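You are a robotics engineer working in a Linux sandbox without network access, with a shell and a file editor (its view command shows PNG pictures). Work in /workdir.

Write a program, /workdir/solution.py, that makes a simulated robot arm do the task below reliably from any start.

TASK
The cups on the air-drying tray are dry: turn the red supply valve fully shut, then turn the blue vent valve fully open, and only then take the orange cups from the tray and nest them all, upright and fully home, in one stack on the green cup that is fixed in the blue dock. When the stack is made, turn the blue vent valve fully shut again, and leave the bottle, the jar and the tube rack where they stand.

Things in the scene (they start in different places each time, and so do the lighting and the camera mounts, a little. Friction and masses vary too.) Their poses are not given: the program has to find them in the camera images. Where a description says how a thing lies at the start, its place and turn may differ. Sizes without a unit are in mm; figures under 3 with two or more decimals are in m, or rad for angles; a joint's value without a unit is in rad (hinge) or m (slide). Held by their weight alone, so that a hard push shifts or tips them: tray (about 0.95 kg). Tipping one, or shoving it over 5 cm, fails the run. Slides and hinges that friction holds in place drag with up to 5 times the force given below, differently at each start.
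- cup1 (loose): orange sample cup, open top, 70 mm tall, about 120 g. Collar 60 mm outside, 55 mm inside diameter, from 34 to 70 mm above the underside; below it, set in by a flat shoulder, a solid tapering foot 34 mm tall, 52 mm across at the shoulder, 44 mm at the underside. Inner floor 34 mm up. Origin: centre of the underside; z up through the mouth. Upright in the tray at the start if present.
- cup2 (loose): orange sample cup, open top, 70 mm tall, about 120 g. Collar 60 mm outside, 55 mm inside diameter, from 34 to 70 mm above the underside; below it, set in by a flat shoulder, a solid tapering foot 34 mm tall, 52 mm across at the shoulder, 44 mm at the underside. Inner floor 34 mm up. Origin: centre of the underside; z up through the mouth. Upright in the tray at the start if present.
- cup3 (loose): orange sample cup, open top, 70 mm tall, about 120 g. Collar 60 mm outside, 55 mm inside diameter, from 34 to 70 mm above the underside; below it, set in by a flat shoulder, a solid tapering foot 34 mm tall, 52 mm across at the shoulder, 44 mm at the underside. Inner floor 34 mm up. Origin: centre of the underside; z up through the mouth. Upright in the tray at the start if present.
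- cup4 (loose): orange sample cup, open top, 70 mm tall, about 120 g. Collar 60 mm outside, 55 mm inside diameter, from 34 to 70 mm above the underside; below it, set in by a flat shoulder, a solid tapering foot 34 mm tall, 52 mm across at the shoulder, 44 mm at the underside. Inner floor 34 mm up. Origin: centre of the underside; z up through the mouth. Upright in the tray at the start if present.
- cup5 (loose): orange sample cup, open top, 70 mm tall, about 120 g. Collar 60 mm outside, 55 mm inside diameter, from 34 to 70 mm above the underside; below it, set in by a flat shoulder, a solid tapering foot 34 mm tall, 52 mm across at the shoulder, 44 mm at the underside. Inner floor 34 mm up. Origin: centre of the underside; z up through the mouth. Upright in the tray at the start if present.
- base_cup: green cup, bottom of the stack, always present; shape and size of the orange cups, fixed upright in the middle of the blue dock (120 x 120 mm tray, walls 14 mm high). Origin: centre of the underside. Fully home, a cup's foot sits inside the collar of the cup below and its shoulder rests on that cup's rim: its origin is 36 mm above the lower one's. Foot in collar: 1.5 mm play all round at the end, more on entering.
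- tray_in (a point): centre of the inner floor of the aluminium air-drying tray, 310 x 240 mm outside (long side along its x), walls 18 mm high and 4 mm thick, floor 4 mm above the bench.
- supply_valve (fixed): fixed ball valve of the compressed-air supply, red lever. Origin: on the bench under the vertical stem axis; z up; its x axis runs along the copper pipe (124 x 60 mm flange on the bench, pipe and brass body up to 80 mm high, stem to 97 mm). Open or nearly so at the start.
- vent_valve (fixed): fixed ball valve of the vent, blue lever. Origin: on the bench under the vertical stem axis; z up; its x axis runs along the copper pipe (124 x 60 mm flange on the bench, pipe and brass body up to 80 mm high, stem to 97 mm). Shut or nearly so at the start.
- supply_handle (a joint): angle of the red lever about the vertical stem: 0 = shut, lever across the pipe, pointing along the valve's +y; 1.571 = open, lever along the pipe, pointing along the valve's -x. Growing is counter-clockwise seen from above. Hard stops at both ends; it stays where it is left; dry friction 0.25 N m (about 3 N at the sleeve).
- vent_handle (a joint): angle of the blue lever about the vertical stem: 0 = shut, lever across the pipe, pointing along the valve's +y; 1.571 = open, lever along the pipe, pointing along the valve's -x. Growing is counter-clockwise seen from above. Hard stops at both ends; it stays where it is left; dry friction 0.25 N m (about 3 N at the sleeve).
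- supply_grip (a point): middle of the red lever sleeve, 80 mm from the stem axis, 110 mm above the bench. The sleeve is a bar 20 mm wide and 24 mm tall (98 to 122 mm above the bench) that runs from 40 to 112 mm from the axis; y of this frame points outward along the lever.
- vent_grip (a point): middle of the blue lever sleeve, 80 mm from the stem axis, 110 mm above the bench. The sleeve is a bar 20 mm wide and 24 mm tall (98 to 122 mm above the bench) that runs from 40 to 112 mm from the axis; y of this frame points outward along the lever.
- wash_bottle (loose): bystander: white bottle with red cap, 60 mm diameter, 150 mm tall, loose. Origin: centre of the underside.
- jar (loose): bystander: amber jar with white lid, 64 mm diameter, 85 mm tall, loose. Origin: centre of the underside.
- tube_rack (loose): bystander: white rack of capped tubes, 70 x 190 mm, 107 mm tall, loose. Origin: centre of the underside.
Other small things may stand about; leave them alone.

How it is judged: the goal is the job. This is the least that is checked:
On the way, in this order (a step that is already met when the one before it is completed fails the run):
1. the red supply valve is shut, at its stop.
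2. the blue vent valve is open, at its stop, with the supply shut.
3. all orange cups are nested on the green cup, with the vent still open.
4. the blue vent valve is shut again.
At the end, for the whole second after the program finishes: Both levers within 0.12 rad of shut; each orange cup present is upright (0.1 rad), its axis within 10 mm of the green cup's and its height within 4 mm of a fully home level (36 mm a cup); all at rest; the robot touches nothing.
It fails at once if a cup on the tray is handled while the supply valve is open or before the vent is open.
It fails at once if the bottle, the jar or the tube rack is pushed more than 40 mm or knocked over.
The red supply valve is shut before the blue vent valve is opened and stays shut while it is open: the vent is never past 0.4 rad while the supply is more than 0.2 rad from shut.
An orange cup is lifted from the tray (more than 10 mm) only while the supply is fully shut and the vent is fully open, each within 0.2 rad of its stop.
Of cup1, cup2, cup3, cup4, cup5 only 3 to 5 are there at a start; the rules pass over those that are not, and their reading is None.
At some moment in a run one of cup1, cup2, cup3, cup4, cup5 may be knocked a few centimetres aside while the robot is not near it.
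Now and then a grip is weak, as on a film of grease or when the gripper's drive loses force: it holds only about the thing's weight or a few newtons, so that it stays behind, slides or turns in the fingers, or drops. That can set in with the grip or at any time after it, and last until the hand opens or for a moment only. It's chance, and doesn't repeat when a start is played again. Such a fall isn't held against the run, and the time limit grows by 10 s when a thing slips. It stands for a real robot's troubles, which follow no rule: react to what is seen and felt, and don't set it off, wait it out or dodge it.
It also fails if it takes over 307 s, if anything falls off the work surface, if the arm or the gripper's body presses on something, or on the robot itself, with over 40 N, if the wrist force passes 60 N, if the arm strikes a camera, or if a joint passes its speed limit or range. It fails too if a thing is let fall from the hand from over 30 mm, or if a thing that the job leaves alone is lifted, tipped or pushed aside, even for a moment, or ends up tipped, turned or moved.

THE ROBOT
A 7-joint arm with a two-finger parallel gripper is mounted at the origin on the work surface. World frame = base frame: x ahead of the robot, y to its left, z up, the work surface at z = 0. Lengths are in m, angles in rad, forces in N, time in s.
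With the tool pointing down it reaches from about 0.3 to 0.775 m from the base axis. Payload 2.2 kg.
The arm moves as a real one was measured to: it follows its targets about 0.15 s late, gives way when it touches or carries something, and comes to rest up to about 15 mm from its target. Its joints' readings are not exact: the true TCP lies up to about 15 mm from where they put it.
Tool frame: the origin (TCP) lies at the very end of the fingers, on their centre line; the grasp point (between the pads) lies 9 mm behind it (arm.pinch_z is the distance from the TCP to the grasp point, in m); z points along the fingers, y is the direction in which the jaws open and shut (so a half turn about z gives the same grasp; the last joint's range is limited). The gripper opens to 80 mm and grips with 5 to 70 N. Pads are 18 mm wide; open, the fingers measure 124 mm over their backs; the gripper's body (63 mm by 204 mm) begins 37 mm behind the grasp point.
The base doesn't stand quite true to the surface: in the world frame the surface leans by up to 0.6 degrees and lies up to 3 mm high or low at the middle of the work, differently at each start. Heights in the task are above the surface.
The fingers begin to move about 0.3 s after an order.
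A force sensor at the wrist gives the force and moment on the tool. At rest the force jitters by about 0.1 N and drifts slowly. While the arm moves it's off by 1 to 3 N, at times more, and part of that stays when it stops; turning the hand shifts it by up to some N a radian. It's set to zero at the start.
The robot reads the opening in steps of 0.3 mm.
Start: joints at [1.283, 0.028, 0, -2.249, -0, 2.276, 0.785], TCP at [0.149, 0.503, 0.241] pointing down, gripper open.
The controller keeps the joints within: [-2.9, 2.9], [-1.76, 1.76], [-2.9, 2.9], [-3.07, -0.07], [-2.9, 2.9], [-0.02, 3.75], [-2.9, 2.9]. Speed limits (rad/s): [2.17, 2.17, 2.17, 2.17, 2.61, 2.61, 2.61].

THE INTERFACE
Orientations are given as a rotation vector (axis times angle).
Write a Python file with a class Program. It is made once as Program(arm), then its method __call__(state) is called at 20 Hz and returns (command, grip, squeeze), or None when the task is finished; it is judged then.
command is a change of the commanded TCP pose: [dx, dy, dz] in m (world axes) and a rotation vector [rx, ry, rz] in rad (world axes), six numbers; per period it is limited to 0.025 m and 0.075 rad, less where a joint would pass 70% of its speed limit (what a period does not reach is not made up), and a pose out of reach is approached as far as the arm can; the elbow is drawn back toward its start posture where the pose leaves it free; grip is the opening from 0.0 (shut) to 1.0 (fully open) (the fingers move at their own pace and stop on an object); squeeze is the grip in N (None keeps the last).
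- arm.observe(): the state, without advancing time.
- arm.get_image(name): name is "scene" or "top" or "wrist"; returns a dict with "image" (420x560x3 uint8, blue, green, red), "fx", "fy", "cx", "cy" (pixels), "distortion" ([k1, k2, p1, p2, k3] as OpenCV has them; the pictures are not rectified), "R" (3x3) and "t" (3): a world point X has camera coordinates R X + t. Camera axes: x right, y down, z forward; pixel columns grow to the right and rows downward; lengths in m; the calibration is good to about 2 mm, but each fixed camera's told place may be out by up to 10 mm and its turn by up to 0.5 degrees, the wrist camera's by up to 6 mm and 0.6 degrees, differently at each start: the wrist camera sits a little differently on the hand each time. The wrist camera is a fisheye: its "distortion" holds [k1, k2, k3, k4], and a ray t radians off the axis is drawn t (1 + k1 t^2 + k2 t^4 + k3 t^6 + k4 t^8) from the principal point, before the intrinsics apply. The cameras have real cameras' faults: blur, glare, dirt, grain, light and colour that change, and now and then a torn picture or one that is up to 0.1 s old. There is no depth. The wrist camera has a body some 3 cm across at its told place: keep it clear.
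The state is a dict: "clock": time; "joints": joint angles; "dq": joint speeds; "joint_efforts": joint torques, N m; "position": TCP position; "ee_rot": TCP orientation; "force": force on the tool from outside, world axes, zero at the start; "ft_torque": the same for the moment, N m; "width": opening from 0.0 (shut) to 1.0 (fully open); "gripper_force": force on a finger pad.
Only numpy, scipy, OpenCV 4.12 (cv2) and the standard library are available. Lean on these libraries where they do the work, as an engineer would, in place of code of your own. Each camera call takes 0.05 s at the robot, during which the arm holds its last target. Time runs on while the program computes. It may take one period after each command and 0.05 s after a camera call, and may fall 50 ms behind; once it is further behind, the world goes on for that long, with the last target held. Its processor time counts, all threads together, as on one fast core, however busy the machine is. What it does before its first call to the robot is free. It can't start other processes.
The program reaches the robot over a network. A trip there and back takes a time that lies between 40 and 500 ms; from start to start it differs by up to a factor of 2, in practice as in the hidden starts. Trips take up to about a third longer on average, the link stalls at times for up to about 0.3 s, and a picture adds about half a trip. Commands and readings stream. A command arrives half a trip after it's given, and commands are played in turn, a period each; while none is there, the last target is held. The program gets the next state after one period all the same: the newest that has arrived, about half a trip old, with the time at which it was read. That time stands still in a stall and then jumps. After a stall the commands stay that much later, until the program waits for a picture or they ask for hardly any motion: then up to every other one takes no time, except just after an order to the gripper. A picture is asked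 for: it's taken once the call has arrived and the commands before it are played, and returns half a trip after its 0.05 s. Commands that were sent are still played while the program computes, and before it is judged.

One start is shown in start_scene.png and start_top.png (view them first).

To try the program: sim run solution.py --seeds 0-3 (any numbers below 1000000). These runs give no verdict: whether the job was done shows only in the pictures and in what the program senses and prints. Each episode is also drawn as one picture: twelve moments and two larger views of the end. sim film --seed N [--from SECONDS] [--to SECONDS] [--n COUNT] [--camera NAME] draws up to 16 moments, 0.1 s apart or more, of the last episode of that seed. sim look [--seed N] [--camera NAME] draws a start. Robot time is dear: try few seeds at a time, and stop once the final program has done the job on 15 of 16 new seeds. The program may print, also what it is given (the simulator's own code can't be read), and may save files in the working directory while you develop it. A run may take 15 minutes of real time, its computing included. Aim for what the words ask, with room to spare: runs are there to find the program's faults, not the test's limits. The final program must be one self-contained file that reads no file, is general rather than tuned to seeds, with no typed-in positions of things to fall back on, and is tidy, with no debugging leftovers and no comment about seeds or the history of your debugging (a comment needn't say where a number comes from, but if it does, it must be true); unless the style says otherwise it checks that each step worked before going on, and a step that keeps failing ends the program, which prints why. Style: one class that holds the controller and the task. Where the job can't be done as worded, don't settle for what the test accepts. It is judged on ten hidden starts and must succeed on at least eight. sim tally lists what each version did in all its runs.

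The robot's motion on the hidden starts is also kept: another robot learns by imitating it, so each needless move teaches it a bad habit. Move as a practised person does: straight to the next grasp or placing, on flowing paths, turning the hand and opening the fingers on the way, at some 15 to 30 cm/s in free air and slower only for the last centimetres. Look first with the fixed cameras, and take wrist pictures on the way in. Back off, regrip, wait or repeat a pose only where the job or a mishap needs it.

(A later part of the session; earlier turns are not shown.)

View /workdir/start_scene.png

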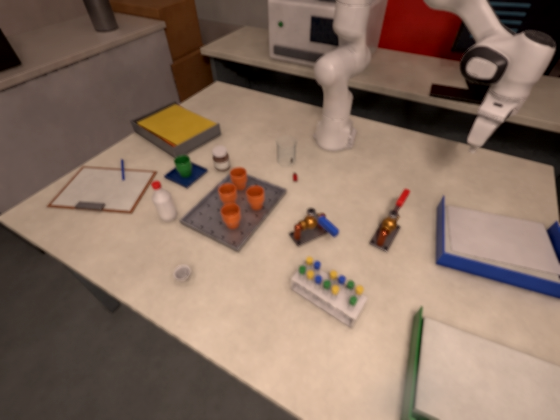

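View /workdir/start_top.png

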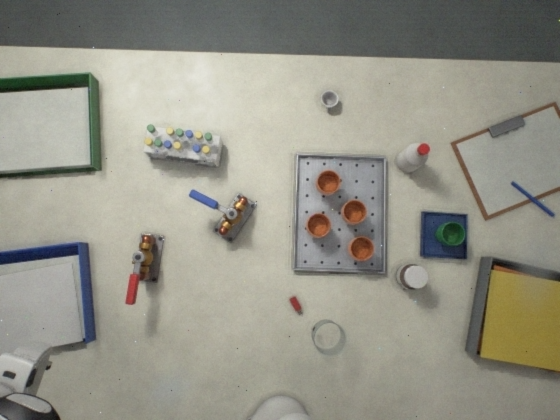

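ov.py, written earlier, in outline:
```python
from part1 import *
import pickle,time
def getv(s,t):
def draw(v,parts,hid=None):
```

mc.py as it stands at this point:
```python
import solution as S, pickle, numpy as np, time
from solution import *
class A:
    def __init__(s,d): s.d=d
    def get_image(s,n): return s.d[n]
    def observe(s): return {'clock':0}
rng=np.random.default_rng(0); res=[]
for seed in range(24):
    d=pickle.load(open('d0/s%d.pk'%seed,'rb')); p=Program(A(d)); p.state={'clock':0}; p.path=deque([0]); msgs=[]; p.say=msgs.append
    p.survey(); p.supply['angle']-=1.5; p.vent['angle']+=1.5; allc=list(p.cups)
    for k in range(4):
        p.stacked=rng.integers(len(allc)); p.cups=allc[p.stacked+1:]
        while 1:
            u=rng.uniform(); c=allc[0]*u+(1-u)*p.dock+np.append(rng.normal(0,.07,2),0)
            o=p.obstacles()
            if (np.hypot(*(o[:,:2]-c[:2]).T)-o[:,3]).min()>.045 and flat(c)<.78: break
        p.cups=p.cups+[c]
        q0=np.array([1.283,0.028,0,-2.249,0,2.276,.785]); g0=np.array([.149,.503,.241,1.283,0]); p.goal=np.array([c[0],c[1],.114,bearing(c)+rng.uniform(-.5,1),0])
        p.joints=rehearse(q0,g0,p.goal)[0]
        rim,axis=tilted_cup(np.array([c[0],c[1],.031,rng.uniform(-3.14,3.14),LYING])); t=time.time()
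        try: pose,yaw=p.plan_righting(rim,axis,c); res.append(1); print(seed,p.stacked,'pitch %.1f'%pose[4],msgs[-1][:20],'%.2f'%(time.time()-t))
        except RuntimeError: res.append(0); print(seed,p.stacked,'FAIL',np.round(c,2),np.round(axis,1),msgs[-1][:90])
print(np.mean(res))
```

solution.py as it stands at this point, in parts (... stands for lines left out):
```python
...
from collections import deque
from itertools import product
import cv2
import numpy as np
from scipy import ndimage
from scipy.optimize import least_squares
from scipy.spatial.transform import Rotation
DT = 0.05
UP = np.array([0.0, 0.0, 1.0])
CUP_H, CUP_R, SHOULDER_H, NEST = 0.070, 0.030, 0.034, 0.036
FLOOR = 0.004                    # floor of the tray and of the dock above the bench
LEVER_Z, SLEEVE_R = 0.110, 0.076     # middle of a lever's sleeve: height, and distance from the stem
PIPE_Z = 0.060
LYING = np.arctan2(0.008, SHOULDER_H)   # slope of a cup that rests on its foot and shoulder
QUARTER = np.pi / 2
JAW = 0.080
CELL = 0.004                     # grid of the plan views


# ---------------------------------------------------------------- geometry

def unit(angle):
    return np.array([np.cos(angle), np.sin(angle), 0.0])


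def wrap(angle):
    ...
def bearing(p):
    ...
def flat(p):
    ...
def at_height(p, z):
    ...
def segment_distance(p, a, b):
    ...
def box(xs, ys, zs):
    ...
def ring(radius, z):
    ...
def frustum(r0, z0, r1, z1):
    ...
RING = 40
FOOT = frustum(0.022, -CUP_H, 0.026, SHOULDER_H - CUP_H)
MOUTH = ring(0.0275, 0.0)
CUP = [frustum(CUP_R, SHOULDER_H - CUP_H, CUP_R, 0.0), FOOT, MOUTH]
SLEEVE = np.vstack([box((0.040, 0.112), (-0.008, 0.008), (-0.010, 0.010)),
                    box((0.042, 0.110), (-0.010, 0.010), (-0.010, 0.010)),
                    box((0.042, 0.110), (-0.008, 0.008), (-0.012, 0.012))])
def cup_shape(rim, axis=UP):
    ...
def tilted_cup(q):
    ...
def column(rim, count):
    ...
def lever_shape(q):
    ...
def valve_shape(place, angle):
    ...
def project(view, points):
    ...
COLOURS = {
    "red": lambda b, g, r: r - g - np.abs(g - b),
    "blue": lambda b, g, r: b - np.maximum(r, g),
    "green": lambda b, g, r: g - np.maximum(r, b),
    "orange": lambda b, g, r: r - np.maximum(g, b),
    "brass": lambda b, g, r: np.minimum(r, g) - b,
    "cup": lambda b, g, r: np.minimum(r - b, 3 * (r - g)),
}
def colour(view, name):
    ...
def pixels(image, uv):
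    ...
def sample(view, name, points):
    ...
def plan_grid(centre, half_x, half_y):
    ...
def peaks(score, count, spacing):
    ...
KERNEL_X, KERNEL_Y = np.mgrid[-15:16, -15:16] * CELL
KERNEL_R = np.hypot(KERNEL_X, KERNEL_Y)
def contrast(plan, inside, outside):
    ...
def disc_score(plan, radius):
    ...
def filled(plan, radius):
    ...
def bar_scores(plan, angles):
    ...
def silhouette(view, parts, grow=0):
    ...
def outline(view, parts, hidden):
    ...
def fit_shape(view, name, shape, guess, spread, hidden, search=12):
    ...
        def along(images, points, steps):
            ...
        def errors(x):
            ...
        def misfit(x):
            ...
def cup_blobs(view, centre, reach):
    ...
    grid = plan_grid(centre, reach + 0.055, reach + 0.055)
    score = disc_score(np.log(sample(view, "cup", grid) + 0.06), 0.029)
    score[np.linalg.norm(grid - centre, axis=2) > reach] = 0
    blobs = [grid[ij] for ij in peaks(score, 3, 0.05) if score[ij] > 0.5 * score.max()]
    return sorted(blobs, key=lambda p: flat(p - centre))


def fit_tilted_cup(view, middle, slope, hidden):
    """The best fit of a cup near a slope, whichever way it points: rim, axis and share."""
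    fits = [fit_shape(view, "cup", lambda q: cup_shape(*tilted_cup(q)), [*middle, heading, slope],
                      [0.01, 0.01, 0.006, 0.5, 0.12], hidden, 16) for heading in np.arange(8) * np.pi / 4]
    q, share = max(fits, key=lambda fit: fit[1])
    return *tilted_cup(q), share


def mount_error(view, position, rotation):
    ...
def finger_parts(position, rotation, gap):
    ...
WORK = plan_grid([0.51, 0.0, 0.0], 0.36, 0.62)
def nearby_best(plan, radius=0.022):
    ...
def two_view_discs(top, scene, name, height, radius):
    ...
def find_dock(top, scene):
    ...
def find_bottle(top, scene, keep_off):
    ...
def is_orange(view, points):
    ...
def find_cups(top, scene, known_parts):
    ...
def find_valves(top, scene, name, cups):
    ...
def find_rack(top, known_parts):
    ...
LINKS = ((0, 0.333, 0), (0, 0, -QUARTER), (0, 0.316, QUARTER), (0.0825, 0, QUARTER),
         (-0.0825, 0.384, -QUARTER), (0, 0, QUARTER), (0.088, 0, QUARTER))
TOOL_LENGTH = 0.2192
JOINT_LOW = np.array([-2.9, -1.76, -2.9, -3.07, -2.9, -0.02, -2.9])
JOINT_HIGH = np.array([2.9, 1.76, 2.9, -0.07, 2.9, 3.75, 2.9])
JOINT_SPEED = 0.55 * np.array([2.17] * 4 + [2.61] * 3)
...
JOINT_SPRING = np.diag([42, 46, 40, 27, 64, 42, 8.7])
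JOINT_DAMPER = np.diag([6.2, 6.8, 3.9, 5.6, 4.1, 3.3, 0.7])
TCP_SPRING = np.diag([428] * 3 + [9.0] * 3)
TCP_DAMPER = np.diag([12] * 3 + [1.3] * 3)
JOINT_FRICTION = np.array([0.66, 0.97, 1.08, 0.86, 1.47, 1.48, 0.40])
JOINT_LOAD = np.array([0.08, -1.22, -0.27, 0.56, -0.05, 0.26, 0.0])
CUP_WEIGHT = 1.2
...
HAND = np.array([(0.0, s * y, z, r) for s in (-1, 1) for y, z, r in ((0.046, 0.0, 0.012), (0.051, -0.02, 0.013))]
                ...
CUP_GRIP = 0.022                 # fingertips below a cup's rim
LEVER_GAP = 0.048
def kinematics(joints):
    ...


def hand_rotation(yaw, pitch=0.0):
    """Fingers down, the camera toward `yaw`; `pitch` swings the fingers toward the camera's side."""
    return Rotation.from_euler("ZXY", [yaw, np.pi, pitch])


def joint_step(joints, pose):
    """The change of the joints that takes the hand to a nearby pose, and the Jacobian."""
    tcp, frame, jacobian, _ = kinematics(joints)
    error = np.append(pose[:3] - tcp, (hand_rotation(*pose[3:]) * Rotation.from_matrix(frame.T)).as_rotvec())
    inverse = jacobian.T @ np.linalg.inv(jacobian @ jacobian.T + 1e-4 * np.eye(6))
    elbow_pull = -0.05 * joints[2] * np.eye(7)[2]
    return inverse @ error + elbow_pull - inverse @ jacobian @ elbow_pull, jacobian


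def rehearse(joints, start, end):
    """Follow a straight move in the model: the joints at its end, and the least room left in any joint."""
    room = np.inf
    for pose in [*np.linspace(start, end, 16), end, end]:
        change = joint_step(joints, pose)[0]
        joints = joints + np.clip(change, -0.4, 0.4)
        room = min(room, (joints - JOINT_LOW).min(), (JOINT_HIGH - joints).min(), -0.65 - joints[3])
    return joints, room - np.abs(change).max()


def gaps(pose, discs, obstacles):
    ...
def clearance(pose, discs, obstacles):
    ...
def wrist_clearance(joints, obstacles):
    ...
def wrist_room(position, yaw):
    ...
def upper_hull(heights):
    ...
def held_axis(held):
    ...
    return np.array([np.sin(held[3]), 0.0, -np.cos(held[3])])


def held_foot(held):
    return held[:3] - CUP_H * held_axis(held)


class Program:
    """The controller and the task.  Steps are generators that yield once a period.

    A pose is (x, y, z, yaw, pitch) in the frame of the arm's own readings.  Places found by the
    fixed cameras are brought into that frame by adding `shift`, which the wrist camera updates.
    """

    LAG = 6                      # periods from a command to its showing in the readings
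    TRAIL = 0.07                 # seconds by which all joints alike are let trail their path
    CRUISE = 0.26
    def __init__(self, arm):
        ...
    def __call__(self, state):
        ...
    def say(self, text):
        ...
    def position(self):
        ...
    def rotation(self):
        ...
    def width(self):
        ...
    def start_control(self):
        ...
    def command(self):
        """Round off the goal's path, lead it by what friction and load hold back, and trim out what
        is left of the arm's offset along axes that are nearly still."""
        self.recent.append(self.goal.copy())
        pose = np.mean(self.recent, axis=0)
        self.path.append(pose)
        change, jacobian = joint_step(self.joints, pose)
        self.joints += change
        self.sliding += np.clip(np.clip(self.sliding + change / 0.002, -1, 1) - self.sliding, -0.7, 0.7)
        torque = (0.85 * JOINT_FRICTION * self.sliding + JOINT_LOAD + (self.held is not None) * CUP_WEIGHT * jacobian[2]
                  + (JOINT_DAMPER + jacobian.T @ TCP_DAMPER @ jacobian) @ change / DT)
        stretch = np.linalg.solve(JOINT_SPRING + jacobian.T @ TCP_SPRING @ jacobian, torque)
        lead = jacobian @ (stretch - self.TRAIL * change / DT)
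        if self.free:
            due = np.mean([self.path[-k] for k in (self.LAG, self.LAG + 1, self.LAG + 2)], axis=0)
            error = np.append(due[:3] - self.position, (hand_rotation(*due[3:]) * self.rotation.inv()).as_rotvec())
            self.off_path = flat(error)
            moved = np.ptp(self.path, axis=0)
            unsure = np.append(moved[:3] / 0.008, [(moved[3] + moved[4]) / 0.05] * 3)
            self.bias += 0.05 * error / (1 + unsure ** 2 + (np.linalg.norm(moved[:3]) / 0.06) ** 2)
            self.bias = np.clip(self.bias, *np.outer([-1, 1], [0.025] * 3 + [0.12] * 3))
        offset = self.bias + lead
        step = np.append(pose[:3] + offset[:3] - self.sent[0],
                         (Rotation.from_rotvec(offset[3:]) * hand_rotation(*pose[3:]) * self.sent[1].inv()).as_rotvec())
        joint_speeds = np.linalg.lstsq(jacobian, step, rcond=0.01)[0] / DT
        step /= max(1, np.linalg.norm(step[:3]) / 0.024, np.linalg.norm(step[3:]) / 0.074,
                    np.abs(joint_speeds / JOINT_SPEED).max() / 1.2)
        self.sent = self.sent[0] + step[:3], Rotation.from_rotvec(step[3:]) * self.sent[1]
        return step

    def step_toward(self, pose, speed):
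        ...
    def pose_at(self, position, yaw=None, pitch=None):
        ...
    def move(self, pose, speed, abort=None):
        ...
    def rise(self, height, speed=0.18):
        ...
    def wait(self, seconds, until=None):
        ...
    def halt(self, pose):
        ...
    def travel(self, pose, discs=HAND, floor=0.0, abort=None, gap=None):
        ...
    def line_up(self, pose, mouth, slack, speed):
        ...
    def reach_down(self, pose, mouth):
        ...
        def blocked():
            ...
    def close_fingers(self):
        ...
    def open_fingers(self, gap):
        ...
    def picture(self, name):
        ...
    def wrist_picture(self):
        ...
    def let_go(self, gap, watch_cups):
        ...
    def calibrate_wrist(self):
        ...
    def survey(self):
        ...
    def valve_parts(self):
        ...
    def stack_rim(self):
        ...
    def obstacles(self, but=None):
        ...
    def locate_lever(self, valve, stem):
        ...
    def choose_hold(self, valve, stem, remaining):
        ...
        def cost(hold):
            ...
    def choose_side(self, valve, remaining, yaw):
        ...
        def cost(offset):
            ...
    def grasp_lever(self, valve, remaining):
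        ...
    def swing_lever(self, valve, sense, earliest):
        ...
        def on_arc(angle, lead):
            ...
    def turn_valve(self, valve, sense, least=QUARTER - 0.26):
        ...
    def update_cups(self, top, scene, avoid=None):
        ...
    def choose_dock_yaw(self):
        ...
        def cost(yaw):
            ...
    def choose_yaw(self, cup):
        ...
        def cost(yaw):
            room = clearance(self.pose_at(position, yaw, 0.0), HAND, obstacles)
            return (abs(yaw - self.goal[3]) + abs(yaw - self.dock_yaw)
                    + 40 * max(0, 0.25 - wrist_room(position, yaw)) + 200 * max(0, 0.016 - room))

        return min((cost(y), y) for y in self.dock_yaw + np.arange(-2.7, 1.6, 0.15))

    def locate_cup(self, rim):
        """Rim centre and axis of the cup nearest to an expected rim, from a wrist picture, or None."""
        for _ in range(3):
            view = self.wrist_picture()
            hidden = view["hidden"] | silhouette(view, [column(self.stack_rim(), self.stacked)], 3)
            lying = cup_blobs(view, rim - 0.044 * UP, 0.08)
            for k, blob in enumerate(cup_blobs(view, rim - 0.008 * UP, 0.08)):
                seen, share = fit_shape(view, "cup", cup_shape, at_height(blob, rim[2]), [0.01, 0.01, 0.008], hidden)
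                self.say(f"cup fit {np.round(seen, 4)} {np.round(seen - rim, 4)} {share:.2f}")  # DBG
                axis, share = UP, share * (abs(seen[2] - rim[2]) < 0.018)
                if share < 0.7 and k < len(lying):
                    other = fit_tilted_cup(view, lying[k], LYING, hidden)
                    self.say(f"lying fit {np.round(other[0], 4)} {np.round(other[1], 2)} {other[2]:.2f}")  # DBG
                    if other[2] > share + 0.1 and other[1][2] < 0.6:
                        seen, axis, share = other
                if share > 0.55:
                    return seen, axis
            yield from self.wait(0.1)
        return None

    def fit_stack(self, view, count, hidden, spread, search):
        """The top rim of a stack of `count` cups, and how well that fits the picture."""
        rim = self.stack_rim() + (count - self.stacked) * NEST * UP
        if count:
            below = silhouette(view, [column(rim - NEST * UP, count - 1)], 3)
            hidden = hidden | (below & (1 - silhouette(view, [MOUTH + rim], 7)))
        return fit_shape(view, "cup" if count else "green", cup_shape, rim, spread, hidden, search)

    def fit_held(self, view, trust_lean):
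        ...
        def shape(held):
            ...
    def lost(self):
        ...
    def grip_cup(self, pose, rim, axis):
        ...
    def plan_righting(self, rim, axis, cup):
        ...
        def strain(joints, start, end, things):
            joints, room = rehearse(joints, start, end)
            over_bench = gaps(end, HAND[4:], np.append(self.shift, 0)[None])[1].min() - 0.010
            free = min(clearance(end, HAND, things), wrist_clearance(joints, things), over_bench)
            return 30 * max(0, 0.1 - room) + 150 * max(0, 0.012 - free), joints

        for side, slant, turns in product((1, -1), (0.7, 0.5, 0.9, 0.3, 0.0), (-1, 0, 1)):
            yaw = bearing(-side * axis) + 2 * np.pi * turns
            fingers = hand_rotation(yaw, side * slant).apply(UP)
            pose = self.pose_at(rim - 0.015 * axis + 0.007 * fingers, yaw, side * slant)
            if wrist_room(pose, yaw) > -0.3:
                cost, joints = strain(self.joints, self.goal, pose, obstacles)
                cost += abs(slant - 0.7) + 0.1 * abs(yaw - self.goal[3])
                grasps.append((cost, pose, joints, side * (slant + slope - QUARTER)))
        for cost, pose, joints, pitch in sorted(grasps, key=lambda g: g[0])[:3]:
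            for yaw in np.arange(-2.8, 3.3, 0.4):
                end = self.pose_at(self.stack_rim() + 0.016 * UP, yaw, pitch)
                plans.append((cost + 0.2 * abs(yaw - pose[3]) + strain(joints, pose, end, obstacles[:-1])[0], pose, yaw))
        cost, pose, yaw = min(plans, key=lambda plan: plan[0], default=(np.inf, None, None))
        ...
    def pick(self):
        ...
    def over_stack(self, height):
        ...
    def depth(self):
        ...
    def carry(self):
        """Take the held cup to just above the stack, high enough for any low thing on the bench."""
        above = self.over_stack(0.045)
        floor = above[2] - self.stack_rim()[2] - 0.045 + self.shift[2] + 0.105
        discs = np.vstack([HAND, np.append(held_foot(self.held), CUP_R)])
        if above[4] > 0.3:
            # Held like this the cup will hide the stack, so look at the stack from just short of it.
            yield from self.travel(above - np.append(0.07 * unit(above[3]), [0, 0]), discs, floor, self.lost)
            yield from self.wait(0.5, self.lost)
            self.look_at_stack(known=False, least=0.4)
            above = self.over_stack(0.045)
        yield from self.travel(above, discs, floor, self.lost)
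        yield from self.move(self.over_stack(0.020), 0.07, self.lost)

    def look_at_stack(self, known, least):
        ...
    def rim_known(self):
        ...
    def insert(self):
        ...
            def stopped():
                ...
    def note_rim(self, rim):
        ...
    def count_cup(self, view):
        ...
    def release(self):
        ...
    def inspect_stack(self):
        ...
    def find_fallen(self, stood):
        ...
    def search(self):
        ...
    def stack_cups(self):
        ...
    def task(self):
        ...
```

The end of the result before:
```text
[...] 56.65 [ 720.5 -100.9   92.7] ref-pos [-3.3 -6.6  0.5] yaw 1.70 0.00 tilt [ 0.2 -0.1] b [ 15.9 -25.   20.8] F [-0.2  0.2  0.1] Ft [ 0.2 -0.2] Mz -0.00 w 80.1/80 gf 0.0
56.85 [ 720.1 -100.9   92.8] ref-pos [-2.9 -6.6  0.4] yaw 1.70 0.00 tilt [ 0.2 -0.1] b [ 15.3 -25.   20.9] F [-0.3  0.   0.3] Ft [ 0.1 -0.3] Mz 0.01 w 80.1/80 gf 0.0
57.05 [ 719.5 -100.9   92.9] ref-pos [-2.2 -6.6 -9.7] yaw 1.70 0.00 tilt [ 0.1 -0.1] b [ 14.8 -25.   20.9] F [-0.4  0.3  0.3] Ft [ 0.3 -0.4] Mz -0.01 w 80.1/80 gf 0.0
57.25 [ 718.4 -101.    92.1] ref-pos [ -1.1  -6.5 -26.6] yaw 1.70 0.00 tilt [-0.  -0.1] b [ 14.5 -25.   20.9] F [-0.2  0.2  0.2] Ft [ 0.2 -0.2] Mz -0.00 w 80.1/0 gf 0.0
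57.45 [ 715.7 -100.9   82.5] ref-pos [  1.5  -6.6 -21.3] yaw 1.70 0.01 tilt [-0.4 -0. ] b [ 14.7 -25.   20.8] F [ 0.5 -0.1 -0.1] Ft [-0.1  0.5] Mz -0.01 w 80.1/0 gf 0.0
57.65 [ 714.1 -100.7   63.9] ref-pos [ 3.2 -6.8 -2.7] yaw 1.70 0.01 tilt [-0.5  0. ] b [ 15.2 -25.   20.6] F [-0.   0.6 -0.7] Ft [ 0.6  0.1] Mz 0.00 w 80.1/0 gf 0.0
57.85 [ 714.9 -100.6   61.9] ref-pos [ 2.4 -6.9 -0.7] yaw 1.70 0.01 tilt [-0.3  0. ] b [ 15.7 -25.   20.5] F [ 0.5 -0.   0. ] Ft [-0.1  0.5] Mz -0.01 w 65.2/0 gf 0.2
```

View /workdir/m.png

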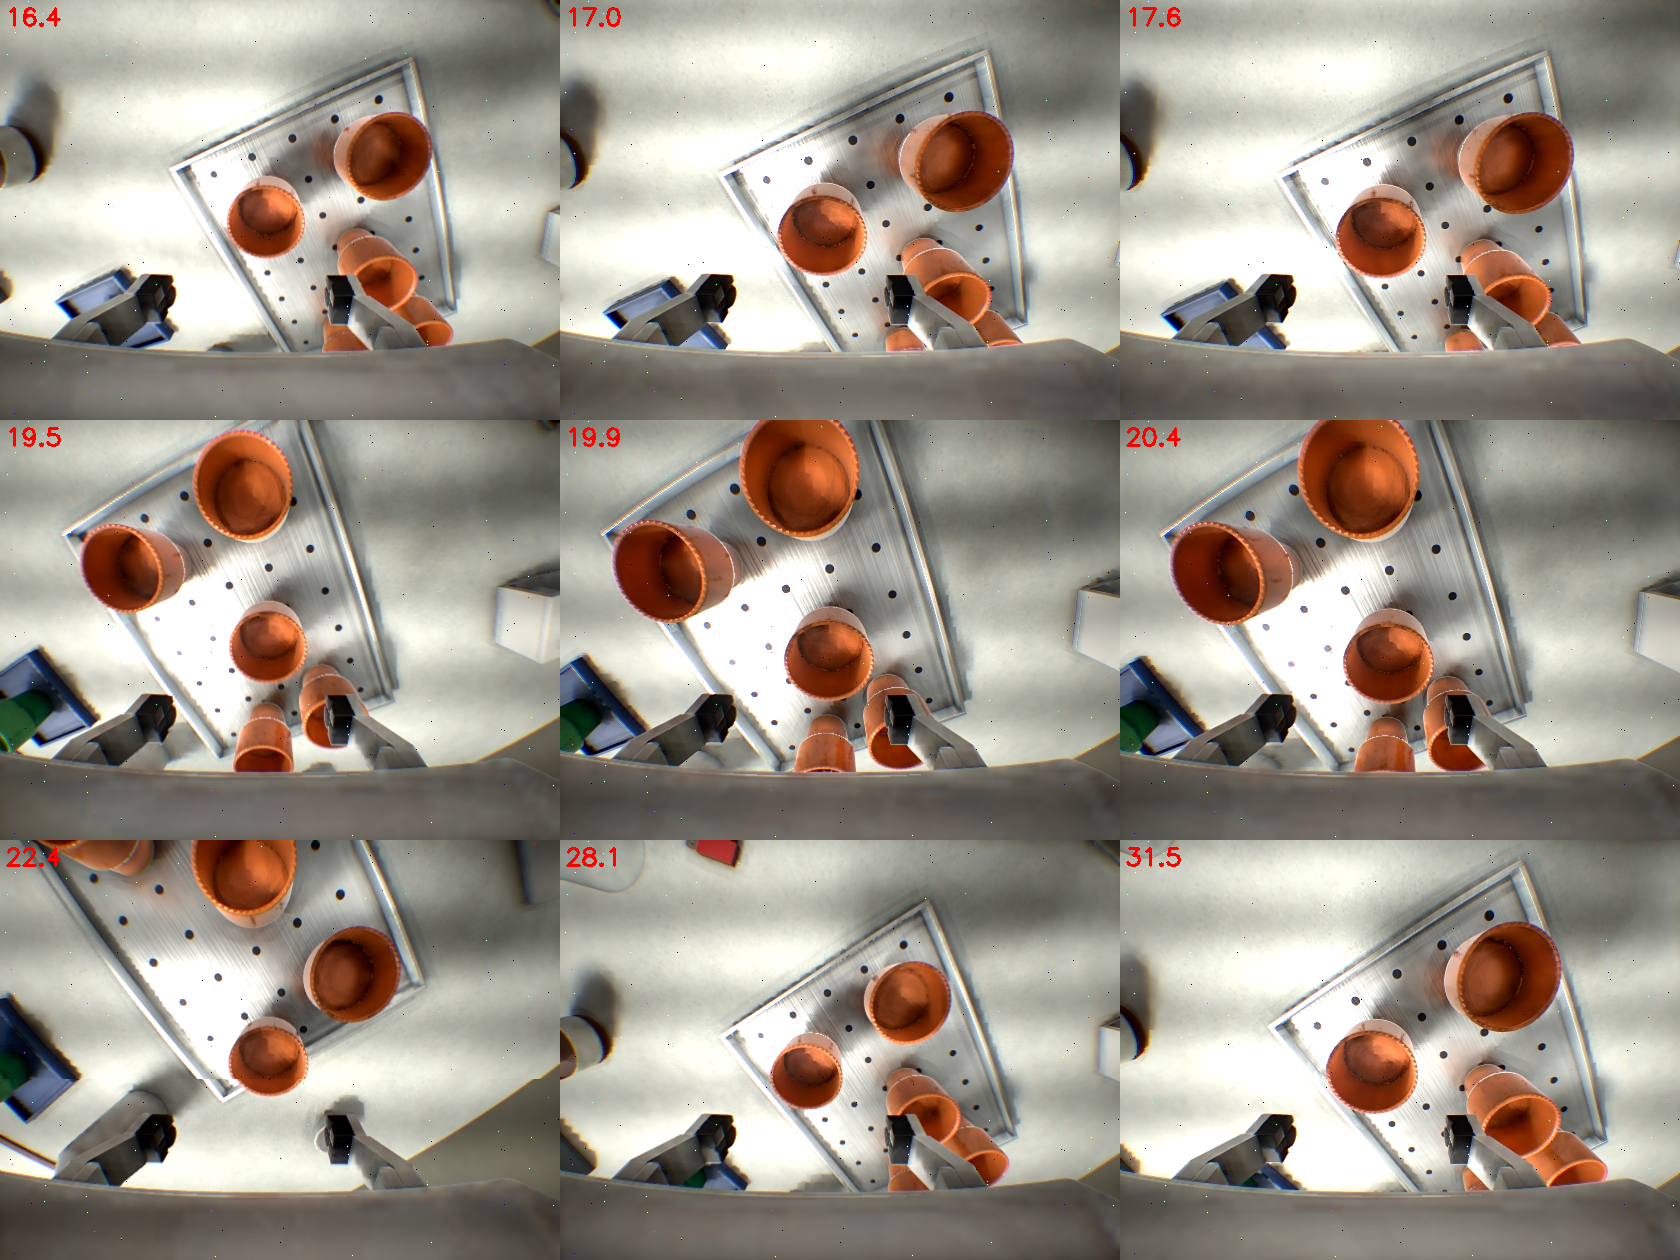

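```bash
cd /workdir && python3 - <<'P'
import pickle,numpy as np
from solution import *
np.set_printoptions(precision=2,suppress=True,linewidth=200)
for s,a,b in((12,42,47),(11,40.5,45)):
  log,views=pickle.load(open('runs/s%d.pk'%s,'rb'))
  J=log[0][0]['joints'].copy()
  for k,(st,g,p,bias,gap) in enumerate(log):
    J=J+joint_step(J,p)[0]
    if a<st['clock']<b and k%4==0: print('%.1f'%st['clock'],st['joints'],J,'%.3f'%np.linalg.svd(kinematics(st['joints'])[2])[1][-1],np.abs(st['dq']).max().round(2))
P
cat > o5.py <<'P'
from ov import *
out=[]
for t,g in ((16.4,[.5124,-.0952,.072]),(17,[.5124,-.0952,.072]),(19.5,[.6084,-.0433,.072]),(19.9,[.6084,-.0433,.072]),(22.4,[.716,-.115,.072]),(31.5,[.508,-.092,.079])):
    v=getv(12,t); g=np.array(g); b=cup_blobs(v,g-.008*UP,.08)[0]
    q,sh=fit_shape(v,'cup',cup_shape,at_height(b,g[2]),[.01,.01,.008],v['hidden']); print(b*1e3,q*1e3,sh); 
    o=cv2.resize(v['image'],None,fx=3,fy=3); w,n,m=outline(v,cup_shape(q),v['hidden']); U=w@project(v,np.vstack(cup_shape(q)))
    for u in U: cv2.circle(o,(int(u[0]*3+1),int(u[1]*3+1)),1,(255,255,0),-1)
    c=(U.mean(0)*3).astype(int); out.append(o[c[1]-200:c[1]+200,c[0]-200:c[0]+200])
    p=cv2.resize(np.clip(colour(v,'cup')*500,0,255).astype(np.uint8),None,fx=3,fy=3); out.append(cv2.cvtColor(p[c[1]-200:c[1]+200,c[0]-200:c[0]+200],8))
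grid(out)
P
python3 o5.py
```

View /workdir/m.png

```text
42.1 [ 0.2   0.67 -0.51 -2.03 -0.47  2.76 -0.65] [-0.01  0.46 -0.29 -2.06 -0.67  2.58 -0.58] 0.171 0.46
42.3 [ 0.2   0.56 -0.51 -2.05 -0.48  2.68 -0.68] [-0.06  0.39 -0.25 -2.06 -0.63  2.53 -0.66] 0.170 0.58
42.5 [ 0.2   0.46 -0.51 -2.07 -0.48  2.6  -0.72] [-0.21  0.38 -0.15 -2.03 -0.41  2.5  -0.9 ] 0.170 0.43
42.7 [ 0.14  0.4  -0.47 -2.06 -0.39  2.55 -0.84] [-0.37  0.4  -0.05 -1.95 -0.17  2.42 -1.17] 0.172 1.17
42.9 [-0.05  0.4  -0.36 -2.   -0.17  2.49 -1.11] [-0.53  0.47  0.02 -1.8   0.05  2.24 -1.4 ] 0.179 1.3
43.1 [-0.24  0.44 -0.25 -1.88  0.04  2.34 -1.34] [-0.67  0.6   0.06 -1.56  0.21  1.98 -1.56] 0.177 1.08
43.3 [-0.42  0.54 -0.17 -1.68  0.23  2.11 -1.54] [-0.77  0.78  0.08 -1.27  0.31  1.69 -1.63] 0.159 1.36
43.5 [-0.59  0.69 -0.11 -1.41  0.35  1.83 -1.65] [-0.83  0.97  0.1  -0.96  0.36  1.44 -1.62] 0.129 1.41
43.7 [-0.7   0.86 -0.06 -1.13  0.43  1.59 -1.67] [-0.86  1.21  0.12 -0.55  0.39  1.21 -1.57] 0.094 1.39
43.9 [-0.77  1.03 -0.03 -0.86  0.46  1.4  -1.65] [-0.91  1.2   0.17 -0.6   0.38  1.17 -1.57] 0.057 1.28
44.1 [-0.82  1.17  0.07 -0.63  0.42  1.34 -1.62] [-0.96  1.21  0.23 -0.61  0.35  1.15 -1.57] 0.024 0.87
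44.3 [-0.88  1.23  0.24 -0.52  0.28  1.26 -1.57] [-0.94  1.36  0.28 -0.34  0.33  1.04 -1.51] 0.009 0.84
44.5 [-0.93  1.28  0.4  -0.49  0.15  1.21 -1.55] [-1.02  1.09  0.31 -0.86  0.29  1.26 -1.57] 0.003 0.54
44.9 [-0.98  1.33  0.53 -0.48  0.08  1.1  -1.52] [-1.1   0.82  0.38 -1.37  0.24  1.5  -1.62] 0.002 0.04
45.1 [-0.99  1.33  0.54 -0.48  0.06  1.1  -1.52] [-0.98  1.18  0.37 -0.69  0.28  1.21 -1.51] 0.002 0.14
45.3 [-1.02  1.32  0.58 -0.53  0.06  1.14 -1.51] [-0.99  1.    0.34 -1.02  0.33  1.36 -1.55] 0.009 0.64
45.5 [-1.08  1.24  0.61 -0.71  0.07  1.25 -1.51] [-0.97  0.99  0.31 -1.05  0.36  1.38 -1.58] 0.034 1.02
45.7 [-1.13  1.09  0.61 -0.92  0.11  1.39 -1.51] [-0.95  1.01  0.27 -1.05  0.37  1.4  -1.59] 0.063 1.16
46.2 [-1.17  0.92  0.58 -1.37  0.16  1.65 -1.54] [-0.93  1.02  0.24 -1.04  0.39  1.41 -1.61] 0.120 0.11
46.4 [-1.18  0.9   0.57 -1.37  0.17  1.65 -1.54] [-0.92  1.03  0.22 -1.04  0.41  1.41 -1.62] 0.120 0.11
46.6 [-1.16  0.91  0.54 -1.37  0.18  1.65 -1.56] [-0.9   1.03  0.2  -1.04  0.42  1.41 -1.63] 0.120 0.15
46.8 [-1.14  0.93  0.51 -1.34  0.2   1.64 -1.56] [-0.89  1.03  0.18 -1.04  0.44  1.4  -1.64] 0.117 0.23
47.0 [-1.12  0.94  0.49 -1.29  0.21  1.59 -1.56] [-0.88  1.03  0.16 -1.04  0.45  1.4  -1.64] 0.111 0.24
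40.5 [ 0.06  0.59 -0.44 -2.19 -0.64  2.7  -0.28] [-0.17  0.43 -0.2  -2.21 -0.79  2.54 -0.22] 0.181 0.03
40.7 [ 0.06  0.57 -0.44 -2.19 -0.64  2.69 -0.28] [-0.2   0.33 -0.17 -2.23 -0.76  2.47 -0.28] 0.180 0.3
40.9 [ 0.06  0.47 -0.43 -2.21 -0.64  2.61 -0.31] [-0.23  0.25 -0.14 -2.24 -0.69  2.43 -0.38] 0.182 0.62
41.1 [ 0.06  0.35 -0.43 -2.24 -0.64  2.52 -0.36] [-0.36  0.22 -0.1  -2.24 -0.44  2.47 -0.64] 0.186 0.54
41.3 [ 0.04  0.26 -0.42 -2.25 -0.6   2.47 -0.43] [-0.48  0.22 -0.05 -2.21 -0.14  2.45 -0.94] 0.187 0.84
41.5 [-0.08  0.22 -0.38 -2.25 -0.36  2.48 -0.7 ] [-0.6   0.24 -0.02 -2.14  0.12  2.35 -1.19] 0.188 1.57
41.7 [-0.23  0.22 -0.32 -2.21 -0.08  2.45 -0.99] [-0.72  0.29 -0.   -2.02  0.34  2.16 -1.41] 0.194 1.34
41.9 [-0.37  0.24 -0.26 -2.13  0.17  2.33 -1.24] [-0.84  0.39  0.   -1.87  0.5   1.93 -1.54] 0.197 1.19
42.1 [-0.53  0.31 -0.22 -2.    0.39  2.13 -1.44] [-0.95  0.51  0.01 -1.69  0.61  1.7  -1.61] 0.190 1.14
42.3 [-0.69  0.4  -0.18 -1.85  0.54  1.9  -1.58] [-1.01  0.58  0.02 -1.6   0.66  1.58 -1.62] 0.178 1.14
42.5 [-0.84  0.52 -0.13 -1.68  0.65  1.68 -1.64] [-1.01  0.58  0.01 -1.6   0.66  1.58 -1.62] 0.163 0.94
43.1 [-0.97  0.59 -0.03 -1.58  0.69  1.57 -1.66] [-1.    0.57  0.02 -1.62  0.67  1.59 -1.62] 0.154 0.04
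43.3 [-0.98  0.59 -0.03 -1.58  0.69  1.57 -1.66] [-0.95  0.49  0.03 -1.75  0.7   1.67 -1.62] 0.154 0.03
43.5 [-0.98  0.55  0.   -1.65  0.69  1.61 -1.65] [-0.93  0.47  0.04 -1.81  0.71  1.71 -1.62] 0.162 0.68
43.7 [-0.96  0.47  0.06 -1.78  0.69  1.69 -1.61] [-0.93  0.49  0.04 -1.81  0.72  1.73 -1.64] 0.176 0.44
44.2 [-0.97  0.49  0.08 -1.82  0.69  1.75 -1.62] [-0.92  0.52  0.03 -1.81  0.72  1.75 -1.65] 0.180 0.03
44.4 [-0.97  0.49  0.08 -1.82  0.69  1.76 -1.62] [-0.92  0.53  0.03 -1.81  0.73  1.76 -1.66] 0.180 0.09
44.6 [-0.98  0.51  0.1  -1.82  0.69  1.78 -1.63] [-0.92  0.55  0.03 -1.81  0.73  1.77 -1.68] 0.181 0.14
44.8 [-0.99  0.53  0.12 -1.82  0.69  1.79 -1.64] [-0.91  0.57  0.03 -1.81  0.73  1.78 -1.69] 0.180 0.08
[513.4 -94.2  64. ] [514.4 -97.3  68.8] 0.4230769230769231
[513.4 -94.2  64. ] [513.8 -97.2  70.9] 0.4111111111111111
[617.4 -38.3  64. ] [618.7 -40.9  68.4] 0.5256410256410257
[617.4 -42.3  64. ] [618.8 -40.8  70.2] 0.4069767441860465
[ 721. -110.   64.] [ 715.8 -105.8   78.7] 0.7037037037037037
[509. -95.  71.] [506.1 -90.7  81.1] 0.673469387755102
```

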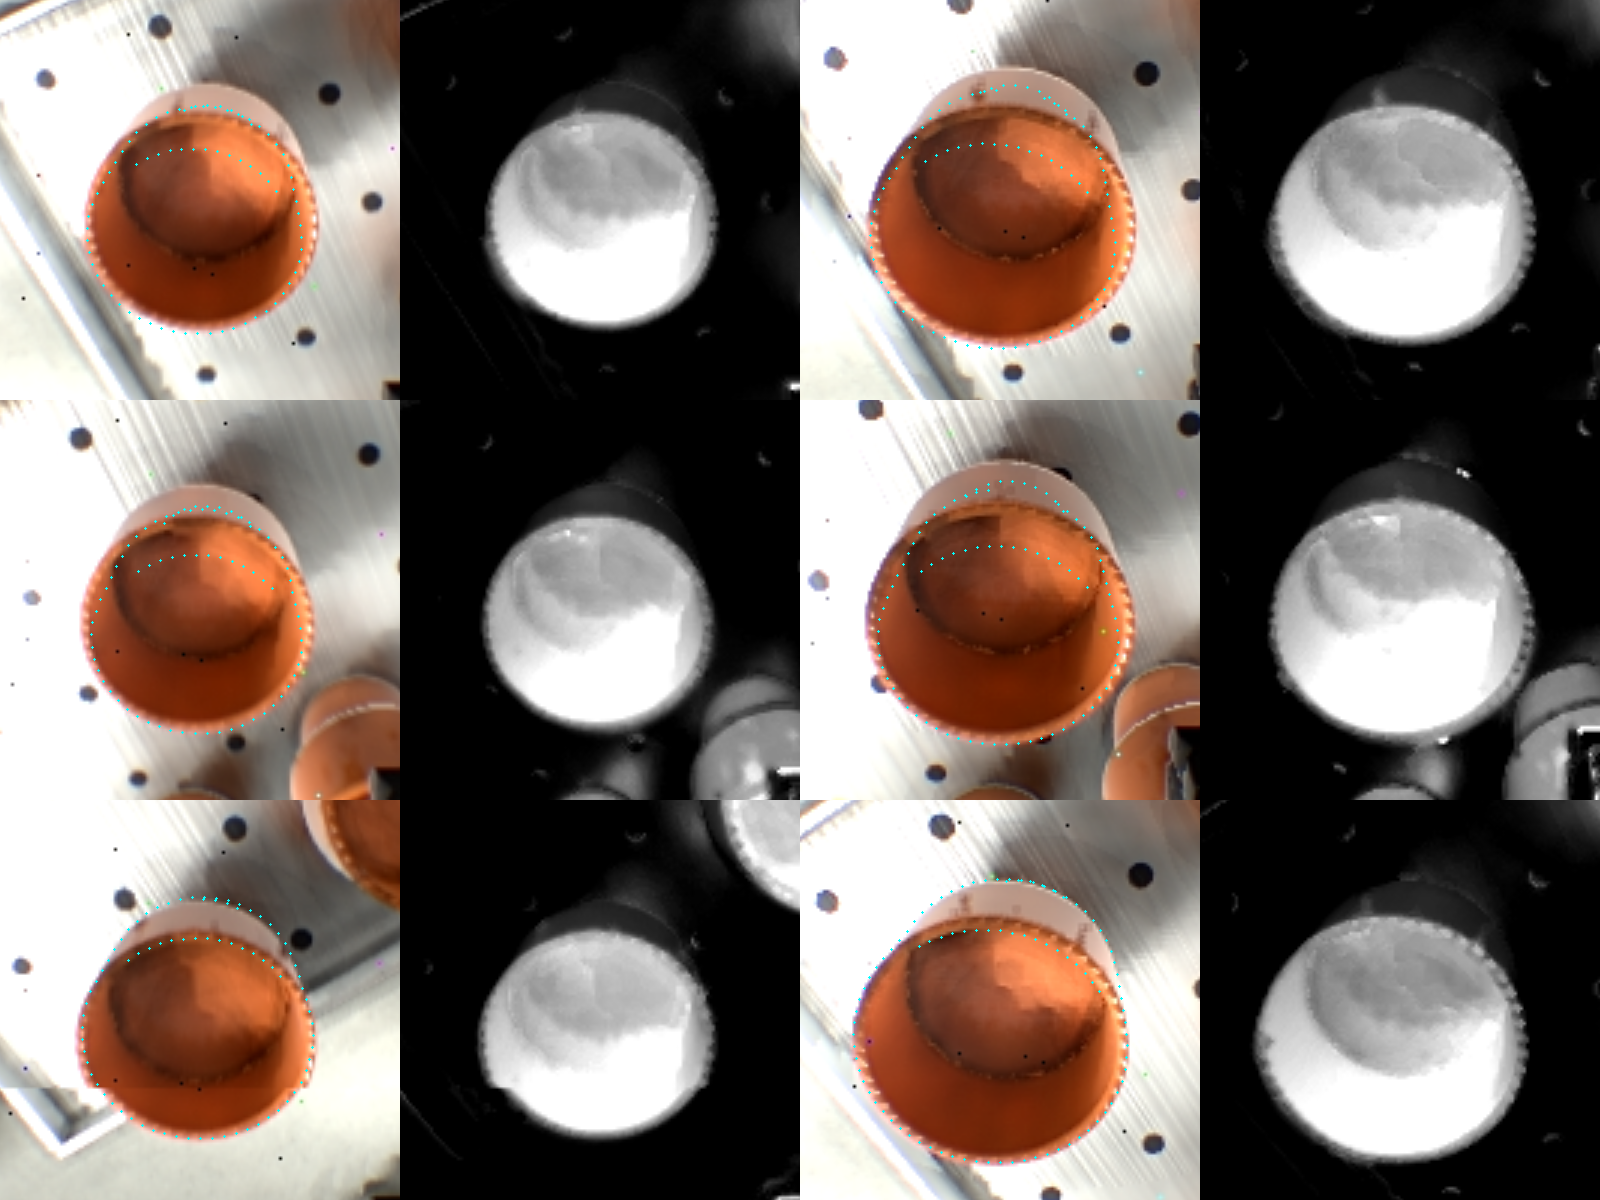

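```bash
cd /workdir && python3 - <<'P'
s=open('part1.py').read()
def rep(a,b):
    global s
    assert s.count(a)==1,(s.count(a),a)
    s=s.replace(a,b)
rep('''def fit_tilted_cup(''','''def fit_upright_cup(view, name, guess, spread, hidden, search=12):
    """The rim's centre of an upright cup, and the share.  A wall that mirrors a bright tray loses
    its colour, so the rim alone is tried as well."""
    fits = [fit_shape(view, name, cup_shape, guess, spread, hidden, search)]
    if fits[0][1] < 0.8:
        rim, share = fit_shape(view, name, lambda q: [RIM + q], guess, spread, hidden, search)
        fits += [(rim, 0.85 * share * (share > 0.75)), fit_shape(view, name, cup_shape, rim, spread, hidden, 2)]
    return max(fits, key=lambda fit: fit[1])


def fit_tilted_cup(''')
rep('''RING = 40
FOOT''','''RIM = frustum(CUP_R, -0.001, CUP_R, 0.0)
FOOT''')
rep('''CELL = 0.004                     # grid of the plan views
''','''CELL = 0.004                     # grid of the plan views
RING = 40                        # corners of a circle
''')
open('part1.py','w').write(s)
s=open('part2.py').read()
rep('''def joint_step(joints, pose):
    """The change of the joints that takes the hand to a nearby pose, and the Jacobian."""''','''def joint_step(joints, pose, elbow=0.0):
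    """The change of the joints that takes the hand to a nearby pose, and the Jacobian.
    The third joint, which the pose leaves free, is drawn toward `elbow`."""''')
rep("elbow_pull = -0.05 * joints[2] * np.eye(7)[2]","elbow_pull = 0.1 * (elbow - joints[2]) * np.eye(7)[2]")
rep("change = joint_step(joints, pose)[0]","change = joint_step(joints, pose, joints[2])[0]")
rep("joint_step(self.joints, pose)",'joint_step(self.joints, pose, self.state["joints"][2])')
rep("def joint_step(joints, pose, elbow=0.0)","def joint_step(joints, pose, elbow)")
rep("-0.65 - joints[3]","-0.75 - joints[3]")
rep("[0.025] * 3 + [0.12] * 3","[0.08] * 3 + [0.3] * 3")
rep('''                plans.append((cost + 0.2 * abs(yaw - pose[3]) + strain(joints, pose, end, obstacles[:-1])[0], pose, yaw))
''','''                view = viewpoint(end + np.append(0.08 * UP, [0, 0]))
                first, there = strain(joints, pose, view, obstacles[:-1])
                second = strain(there, view, end, obstacles[:-1])[0]
                plans.append((cost + 0.2 * abs(yaw - pose[3]) + max(first, second), pose, yaw))
''')
rep('''        if above[4] > 0.3:
            # Held like this the cup will hide the stack, so look at the stack from just short of it.
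            yield from self.travel(above - np.append(0.07 * unit(above[3]), [0, 0]), discs, floor, self.lost)
''','''        if viewpoint(above) is not above:
            yield from self.travel(viewpoint(above), discs, floor, self.lost)
''')
rep('''class Program:''','''def viewpoint(above):
    """Where to look at the stack from, for a pose that holds a cup above it: just short of the stack
    if the hand is pitched so that the cup would hide it."""
    return above - np.append(0.06 * unit(above[3]), [0, 0]) if above[4] > 0.3 else above


class Program:''')
a=s.index("    def locate_cup"); b=s.index("    def fit_stack")
s=s[:a]+'''    def locate_cup(self, rim):
        """Rim centre and axis of the cup nearest to an expected rim, from a wrist picture, or None."""
        best, doubtful = 0.4, None
        for _ in range(3):
            view = self.wrist_picture()
            hidden = view["hidden"] | silhouette(view, [column(self.stack_rim(), self.stacked)], 3)
            lying = cup_blobs(view, rim - 0.044 * UP, 0.08)
            for k, blob in enumerate(cup_blobs(view, rim - 0.008 * UP, 0.08)):
                seen, share = fit_upright_cup(view, "cup", at_height(blob, rim[2]), [0.01, 0.01, 0.008], hidden)
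                self.say(f"cup fit {np.round(seen, 4)} {np.round(seen - rim, 4)} {share:.2f}")  # DBG
                axis, share = UP, share * (abs(seen[2] - rim[2]) < 0.018)
                if share < 0.7 and k < len(lying):
                    other = fit_tilted_cup(view, lying[k], LYING, hidden)
                    self.say(f"lying fit {np.round(other[0], 4)} {np.round(other[1], 2)} {other[2]:.2f}")  # DBG
                    if other[2] > max(share + 0.1, 0.6) and other[1][2] < 0.6:
                        seen, axis, share = other
                if share > 0.55:
                    return seen, axis
                if share > best:
                    best, doubtful = share, (seen, axis)
            yield from self.wait(0.1)
        return doubtful

'''+s[b:]
open('part2.py','w').write(s)
P
cat part1.py part2.py > solution.py
cat > t8.py <<'P'
from solution import *
import pickle,glob,time
np.set_printoptions(precision=1,suppress=True,linewidth=200)
for f in sorted(glob.glob('runs/s*.pk')):
    log,views=pickle.load(open(f,'rb'))
    for n,c,v,i in views:
        if n!='wrist' or 'hand' not in v or i>=len(log): continue
        st,g,p,bias,gap=log[i]
        if gap>.07 and st['width']>.95 and .10<g[2]<.13 and log[max(i-25,0)][4]>.04 and log[max(i-25,0)][0]['position'][2]>.12:
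            v=dict(v); res=[]
            for dz in (-.008,0,.008):
                rim=g[:3]-.04*UP+dz*UP; b=cup_blobs(v,rim-.008*UP,.08)
                if not b: continue
                a=fit_shape(v,'cup',cup_shape,at_height(b[0],rim[2]),[.01,.01,.008],v['hidden']); t=time.time()
                q=fit_upright_cup(v,'cup',at_height(b[0],rim[2]),[.01,.01,.008],v['hidden'])
                res.append('%.2f>%.2f %s'%(a[1],q[1],(q[0]-g[:3]+.04*UP)*1e3))
            print(f[5:-3],'%.1f'%c,' | '.join(res))
P
python3 t8.py; sed -i 's/rehearse(q0/rehearse(q0/' mc.py; python3 mc.py | awk '/FAIL/{n++} END{print n} END{print $0}'
```

```text
s1 17.4 1.00>1.00 [-2.9 -1.1 13. ] | 1.00>1.00 [-3.  -1.1 13.2] | 1.00>1.00 [-3.  -1.  13.4]
s1 25.3 0.99>0.99 [-0.2 -0.3  4.5] | 0.99>0.99 [-0.2 -0.2  4.8] | 0.99>0.99 [-0.3 -0.1  5. ]
s1 33.4 0.97>0.97 [-0.2  1.8  4.2] | 0.99>0.99 [-0.3  2.   4.6] | 0.99>0.99 [-0.4  2.1  4.8]
s1 42.0 0.99>0.99 [-7.8  4.7  3.9] | 0.99>0.99 [-7.8  4.8  4.1] | 0.99>0.99 [-7.8  4.9  4.3]
s10 22.1 0.97>0.97 [ 1.2 -2.8  0.8] | 0.97>0.97 [ 1.  -2.7  1.2] | 0.97>0.97 [ 0.9 -2.5  1.6]
s10 30.1 0.96>0.96 [-0.4  0.3  9.6] | 0.95>0.95 [-0.4  0.3  9.8] | 0.95>0.95 [-0.6  0.4 10. ]
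s10 38.3 0.99>0.99 [0.5 0.2 3.7] | 0.97>0.97 [0.5 0.3 4. ] | 0.97>0.97 [0.4 0.4 4.2]
s11 17.2 0.96>0.96 [-0.9  0.9 14.9] | 0.99>0.99 [-1.   1.  15.2] | 0.99>0.99 [-1.   1.1 15.4]
s11 22.8 0.91>0.91 [ 0.6 -0.   5.8] | 0.91>0.91 [0.5 0.1 6.1] | 0.91>0.91 [0.3 0.2 6.4]
s11 30.5 0.95>0.95 [-1.2 -0.6  4.4] | 0.95>0.95 [-1.3 -0.5  4.6] | 0.94>0.94 [-1.3 -0.5  4.8]
s11 37.2 0.47>0.47 [-27.4 -19.8 -22.7] | 0.37>0.37 [-26.1 -15.3  -1.7] | 0.37>0.37 [-25.9 -13.8   6.8]
s11 48.7 0.89>0.89 [-1.2  1.7  0.9] | 0.88>0.88 [-1.1  1.8  1.1] | 0.86>0.86 [-1.1  2.   1.6]
s12 16.4 0.48>0.85 [-5.1  5.6  8.8] | 0.38>0.85 [-5.2  5.6  9.1] | 0.80>0.80 [-5.1  5.7  8.9]
s12 17.0 0.44>0.75 [-4.7  6.   8.6] | 0.45>0.75 [-4.7  6.   8.6] | 0.75>0.75 [-4.6  6.   8.5]
s12 17.6 0.42>0.76 [-4.3  5.9  7.9] | 0.40>0.75 [-4.2  5.9  7.8] | 0.74>0.79 [-5.4  6.3  9.5]
s12 19.5 0.53>0.85 [ 0.4  9.6 10.9] | 0.49>0.85 [ 0.3  9.7 11.2] | 0.82>0.82 [ 0.7  9.5 10.6]
s12 28.1 0.87>0.87 [-2.5 -9.8  3.2] | 0.86>0.86 [-2.6 -9.6  3.5] | 0.86>0.86 [-2.7 -9.5  3.8]
s12 38.6 0.44>0.44 [  3.6  -7.5 -21.9] | 0.36>0.44 [  3.9  -7.8 -23.4] | 0.33>0.33 [-0.2 -1.6 11.1]
s12 53.8 0.89>0.89 [-0.3  1.1  7.3] | 0.88>0.88 [-0.3  1.2  7.6] | 0.86>0.86 [-0.3  1.3  7.8]
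s12 89.4 0.95>0.95 [ 2.2 -0.3  2.5] | 0.93>0.93 [ 2. -0.  3.] | 0.96>0.96 [1.9 0.1 3.4]
s12 107.8 0.96>0.96 [0.8 1.5 2.5] | 0.96>0.96 [0.6 1.7 2.9] | 0.96>0.96 [0.5 1.8 3.1]
s4 16.7 0.87>0.87 [-1.5  3.8  6.4] | 0.91>0.91 [-1.7  3.9  6.7] | 0.91>0.91 [-1.7  3.9  6.9]
s4 17.0 0.87>0.87 [-0.8  2.2 12.2] | 0.87>0.87 [-1.   2.4 12.4] | 0.88>0.88 [-1.1  2.4 12.6]
s4 24.2 0.97>0.97 [-1.3 -1.9  6.3] | 0.97>0.97 [-1.4 -1.8  6.6] | 0.97>0.97 [-1.5 -1.7  6.9]
s4 33.3 0.84>0.84 [0.  0.  2.5] | 0.86>0.86 [-0.   0.2  2.8] | 0.89>0.89 [-0.1  0.2  3.1]
s4 42.2 0.89>0.89 [1.7 1.4 5.2] | 0.89>0.89 [1.6 1.4 5.5] | 0.89>0.89 [1.5 1.5 5.8]
s4 51.6 0.86>0.86 [-0.1 -0.5  7.1] | 0.88>0.88 [-0.2 -0.4  7.4] | 0.88>0.88 [-0.3 -0.3  7.6]
s5 16.6 1.00>1.00 [2.1 2.7 8.5] | 1.00>1.00 [2.1 2.7 8.7] | 1.00>1.00 [2.  2.7 8.8]
s5 25.4 0.99>0.99 [-0.3  1.   4.1] | 0.99>0.99 [-0.4  1.   4.3] | 1.00>1.00 [-0.4  1.1  4.5]
s5 34.2 1.00>1.00 [ 1.  -0.8  8.3] | 1.00>1.00 [ 0.9 -0.8  8.5] | 0.99>0.99 [ 0.9 -0.7  8.6]
s6 18.5 0.88>0.88 [-0.5 -1.9  8.7] | 0.89>0.89 [-0.8 -1.7  9.1] | 0.89>0.89 [-0.9 -1.6  9.2]
s6 27.7 0.91>0.91 [ 0.  -0.4  6.2] | 0.91>0.91 [-0.1 -0.2  6.4] | 0.90>0.90 [-0.2 -0.1  6.7]
s6 36.1 0.86>0.86 [3.4 2.8 4.3] | 0.84>0.84 [3.3 2.9 4.6] | 0.84>0.84 [3.1 3.  4.9]
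s6 44.7 0.82>0.82 [-0.8  0.2  4.7] | 0.84>0.84 [-1.   0.4  5.1] | 0.85>0.85 [-1.1  0.4  5.4]
s6 53.2 0.91>0.91 [-0.5 -0.8  6. ] | 0.91>0.91 [-0.7 -0.6  6.4] | 0.91>0.91 [-0.8 -0.5  6.6]
s7 21.1 0.38>0.94 [-0.4  3.6 15.5] | 0.95>0.95 [-0.2  3.4 14.9] | 0.94>0.94 [-0.2  3.5 15.1]
s7 37.7 0.92>0.92 [ 2.1 -0.4  4.8] | 0.92>0.92 [ 2.  -0.3  5.1] | 0.91>0.91 [ 1.9 -0.2  5.3]
s8 16.4 0.91>0.91 [11.  64.8  5.3] | 0.91>0.91 [11.  64.8  5.4] | 0.91>0.91 [10.9 64.8  5.6]
s8 24.6 0.92>0.92 [ 1.  -0.3 12.9] | 0.91>0.91 [ 0.9 -0.2 13.1] | 0.90>0.90 [ 0.8 -0.1 13.3]
s8 32.6 0.93>0.93 [2.4 1.8 1.2] | 0.93>0.93 [2.4 1.9 1.3] | 0.93>0.93 [2.3 1.9 1.6]
s8 41.4 0.96>0.96 [-0.8 -1.3  8.3] | 0.95>0.95 [-0.9 -1.2  8.5] | 0.95>0.95 [-0.9 -1.2  8.7]
s9 16.3 0.99>0.99 [-1.9  0.9 10.8] | 0.99>0.99 [-2.   0.9 11. ] | 0.99>0.99 [-2.   0.9 11.2]
s9 23.4 0.97>0.97 [0.1 0.5 6.3] | 0.97>0.97 [0.  0.5 6.6] | 0.97>0.97 [-0.1  0.6  6.8]
s9 30.9 0.99>0.99 [-0.8 -1.7  6.6] | 0.99>0.99 [-0.8 -1.7  6.7] | 0.99>0.99 [-0.9 -1.6  6.9]
s9 38.8 0.96>0.96 [0.6 1.  4.4] | 0.96>0.96 [0.5 1.  4.6] | 0.96>0.96 [0.4 1.  4.8]
10
0.8958333333333334
```

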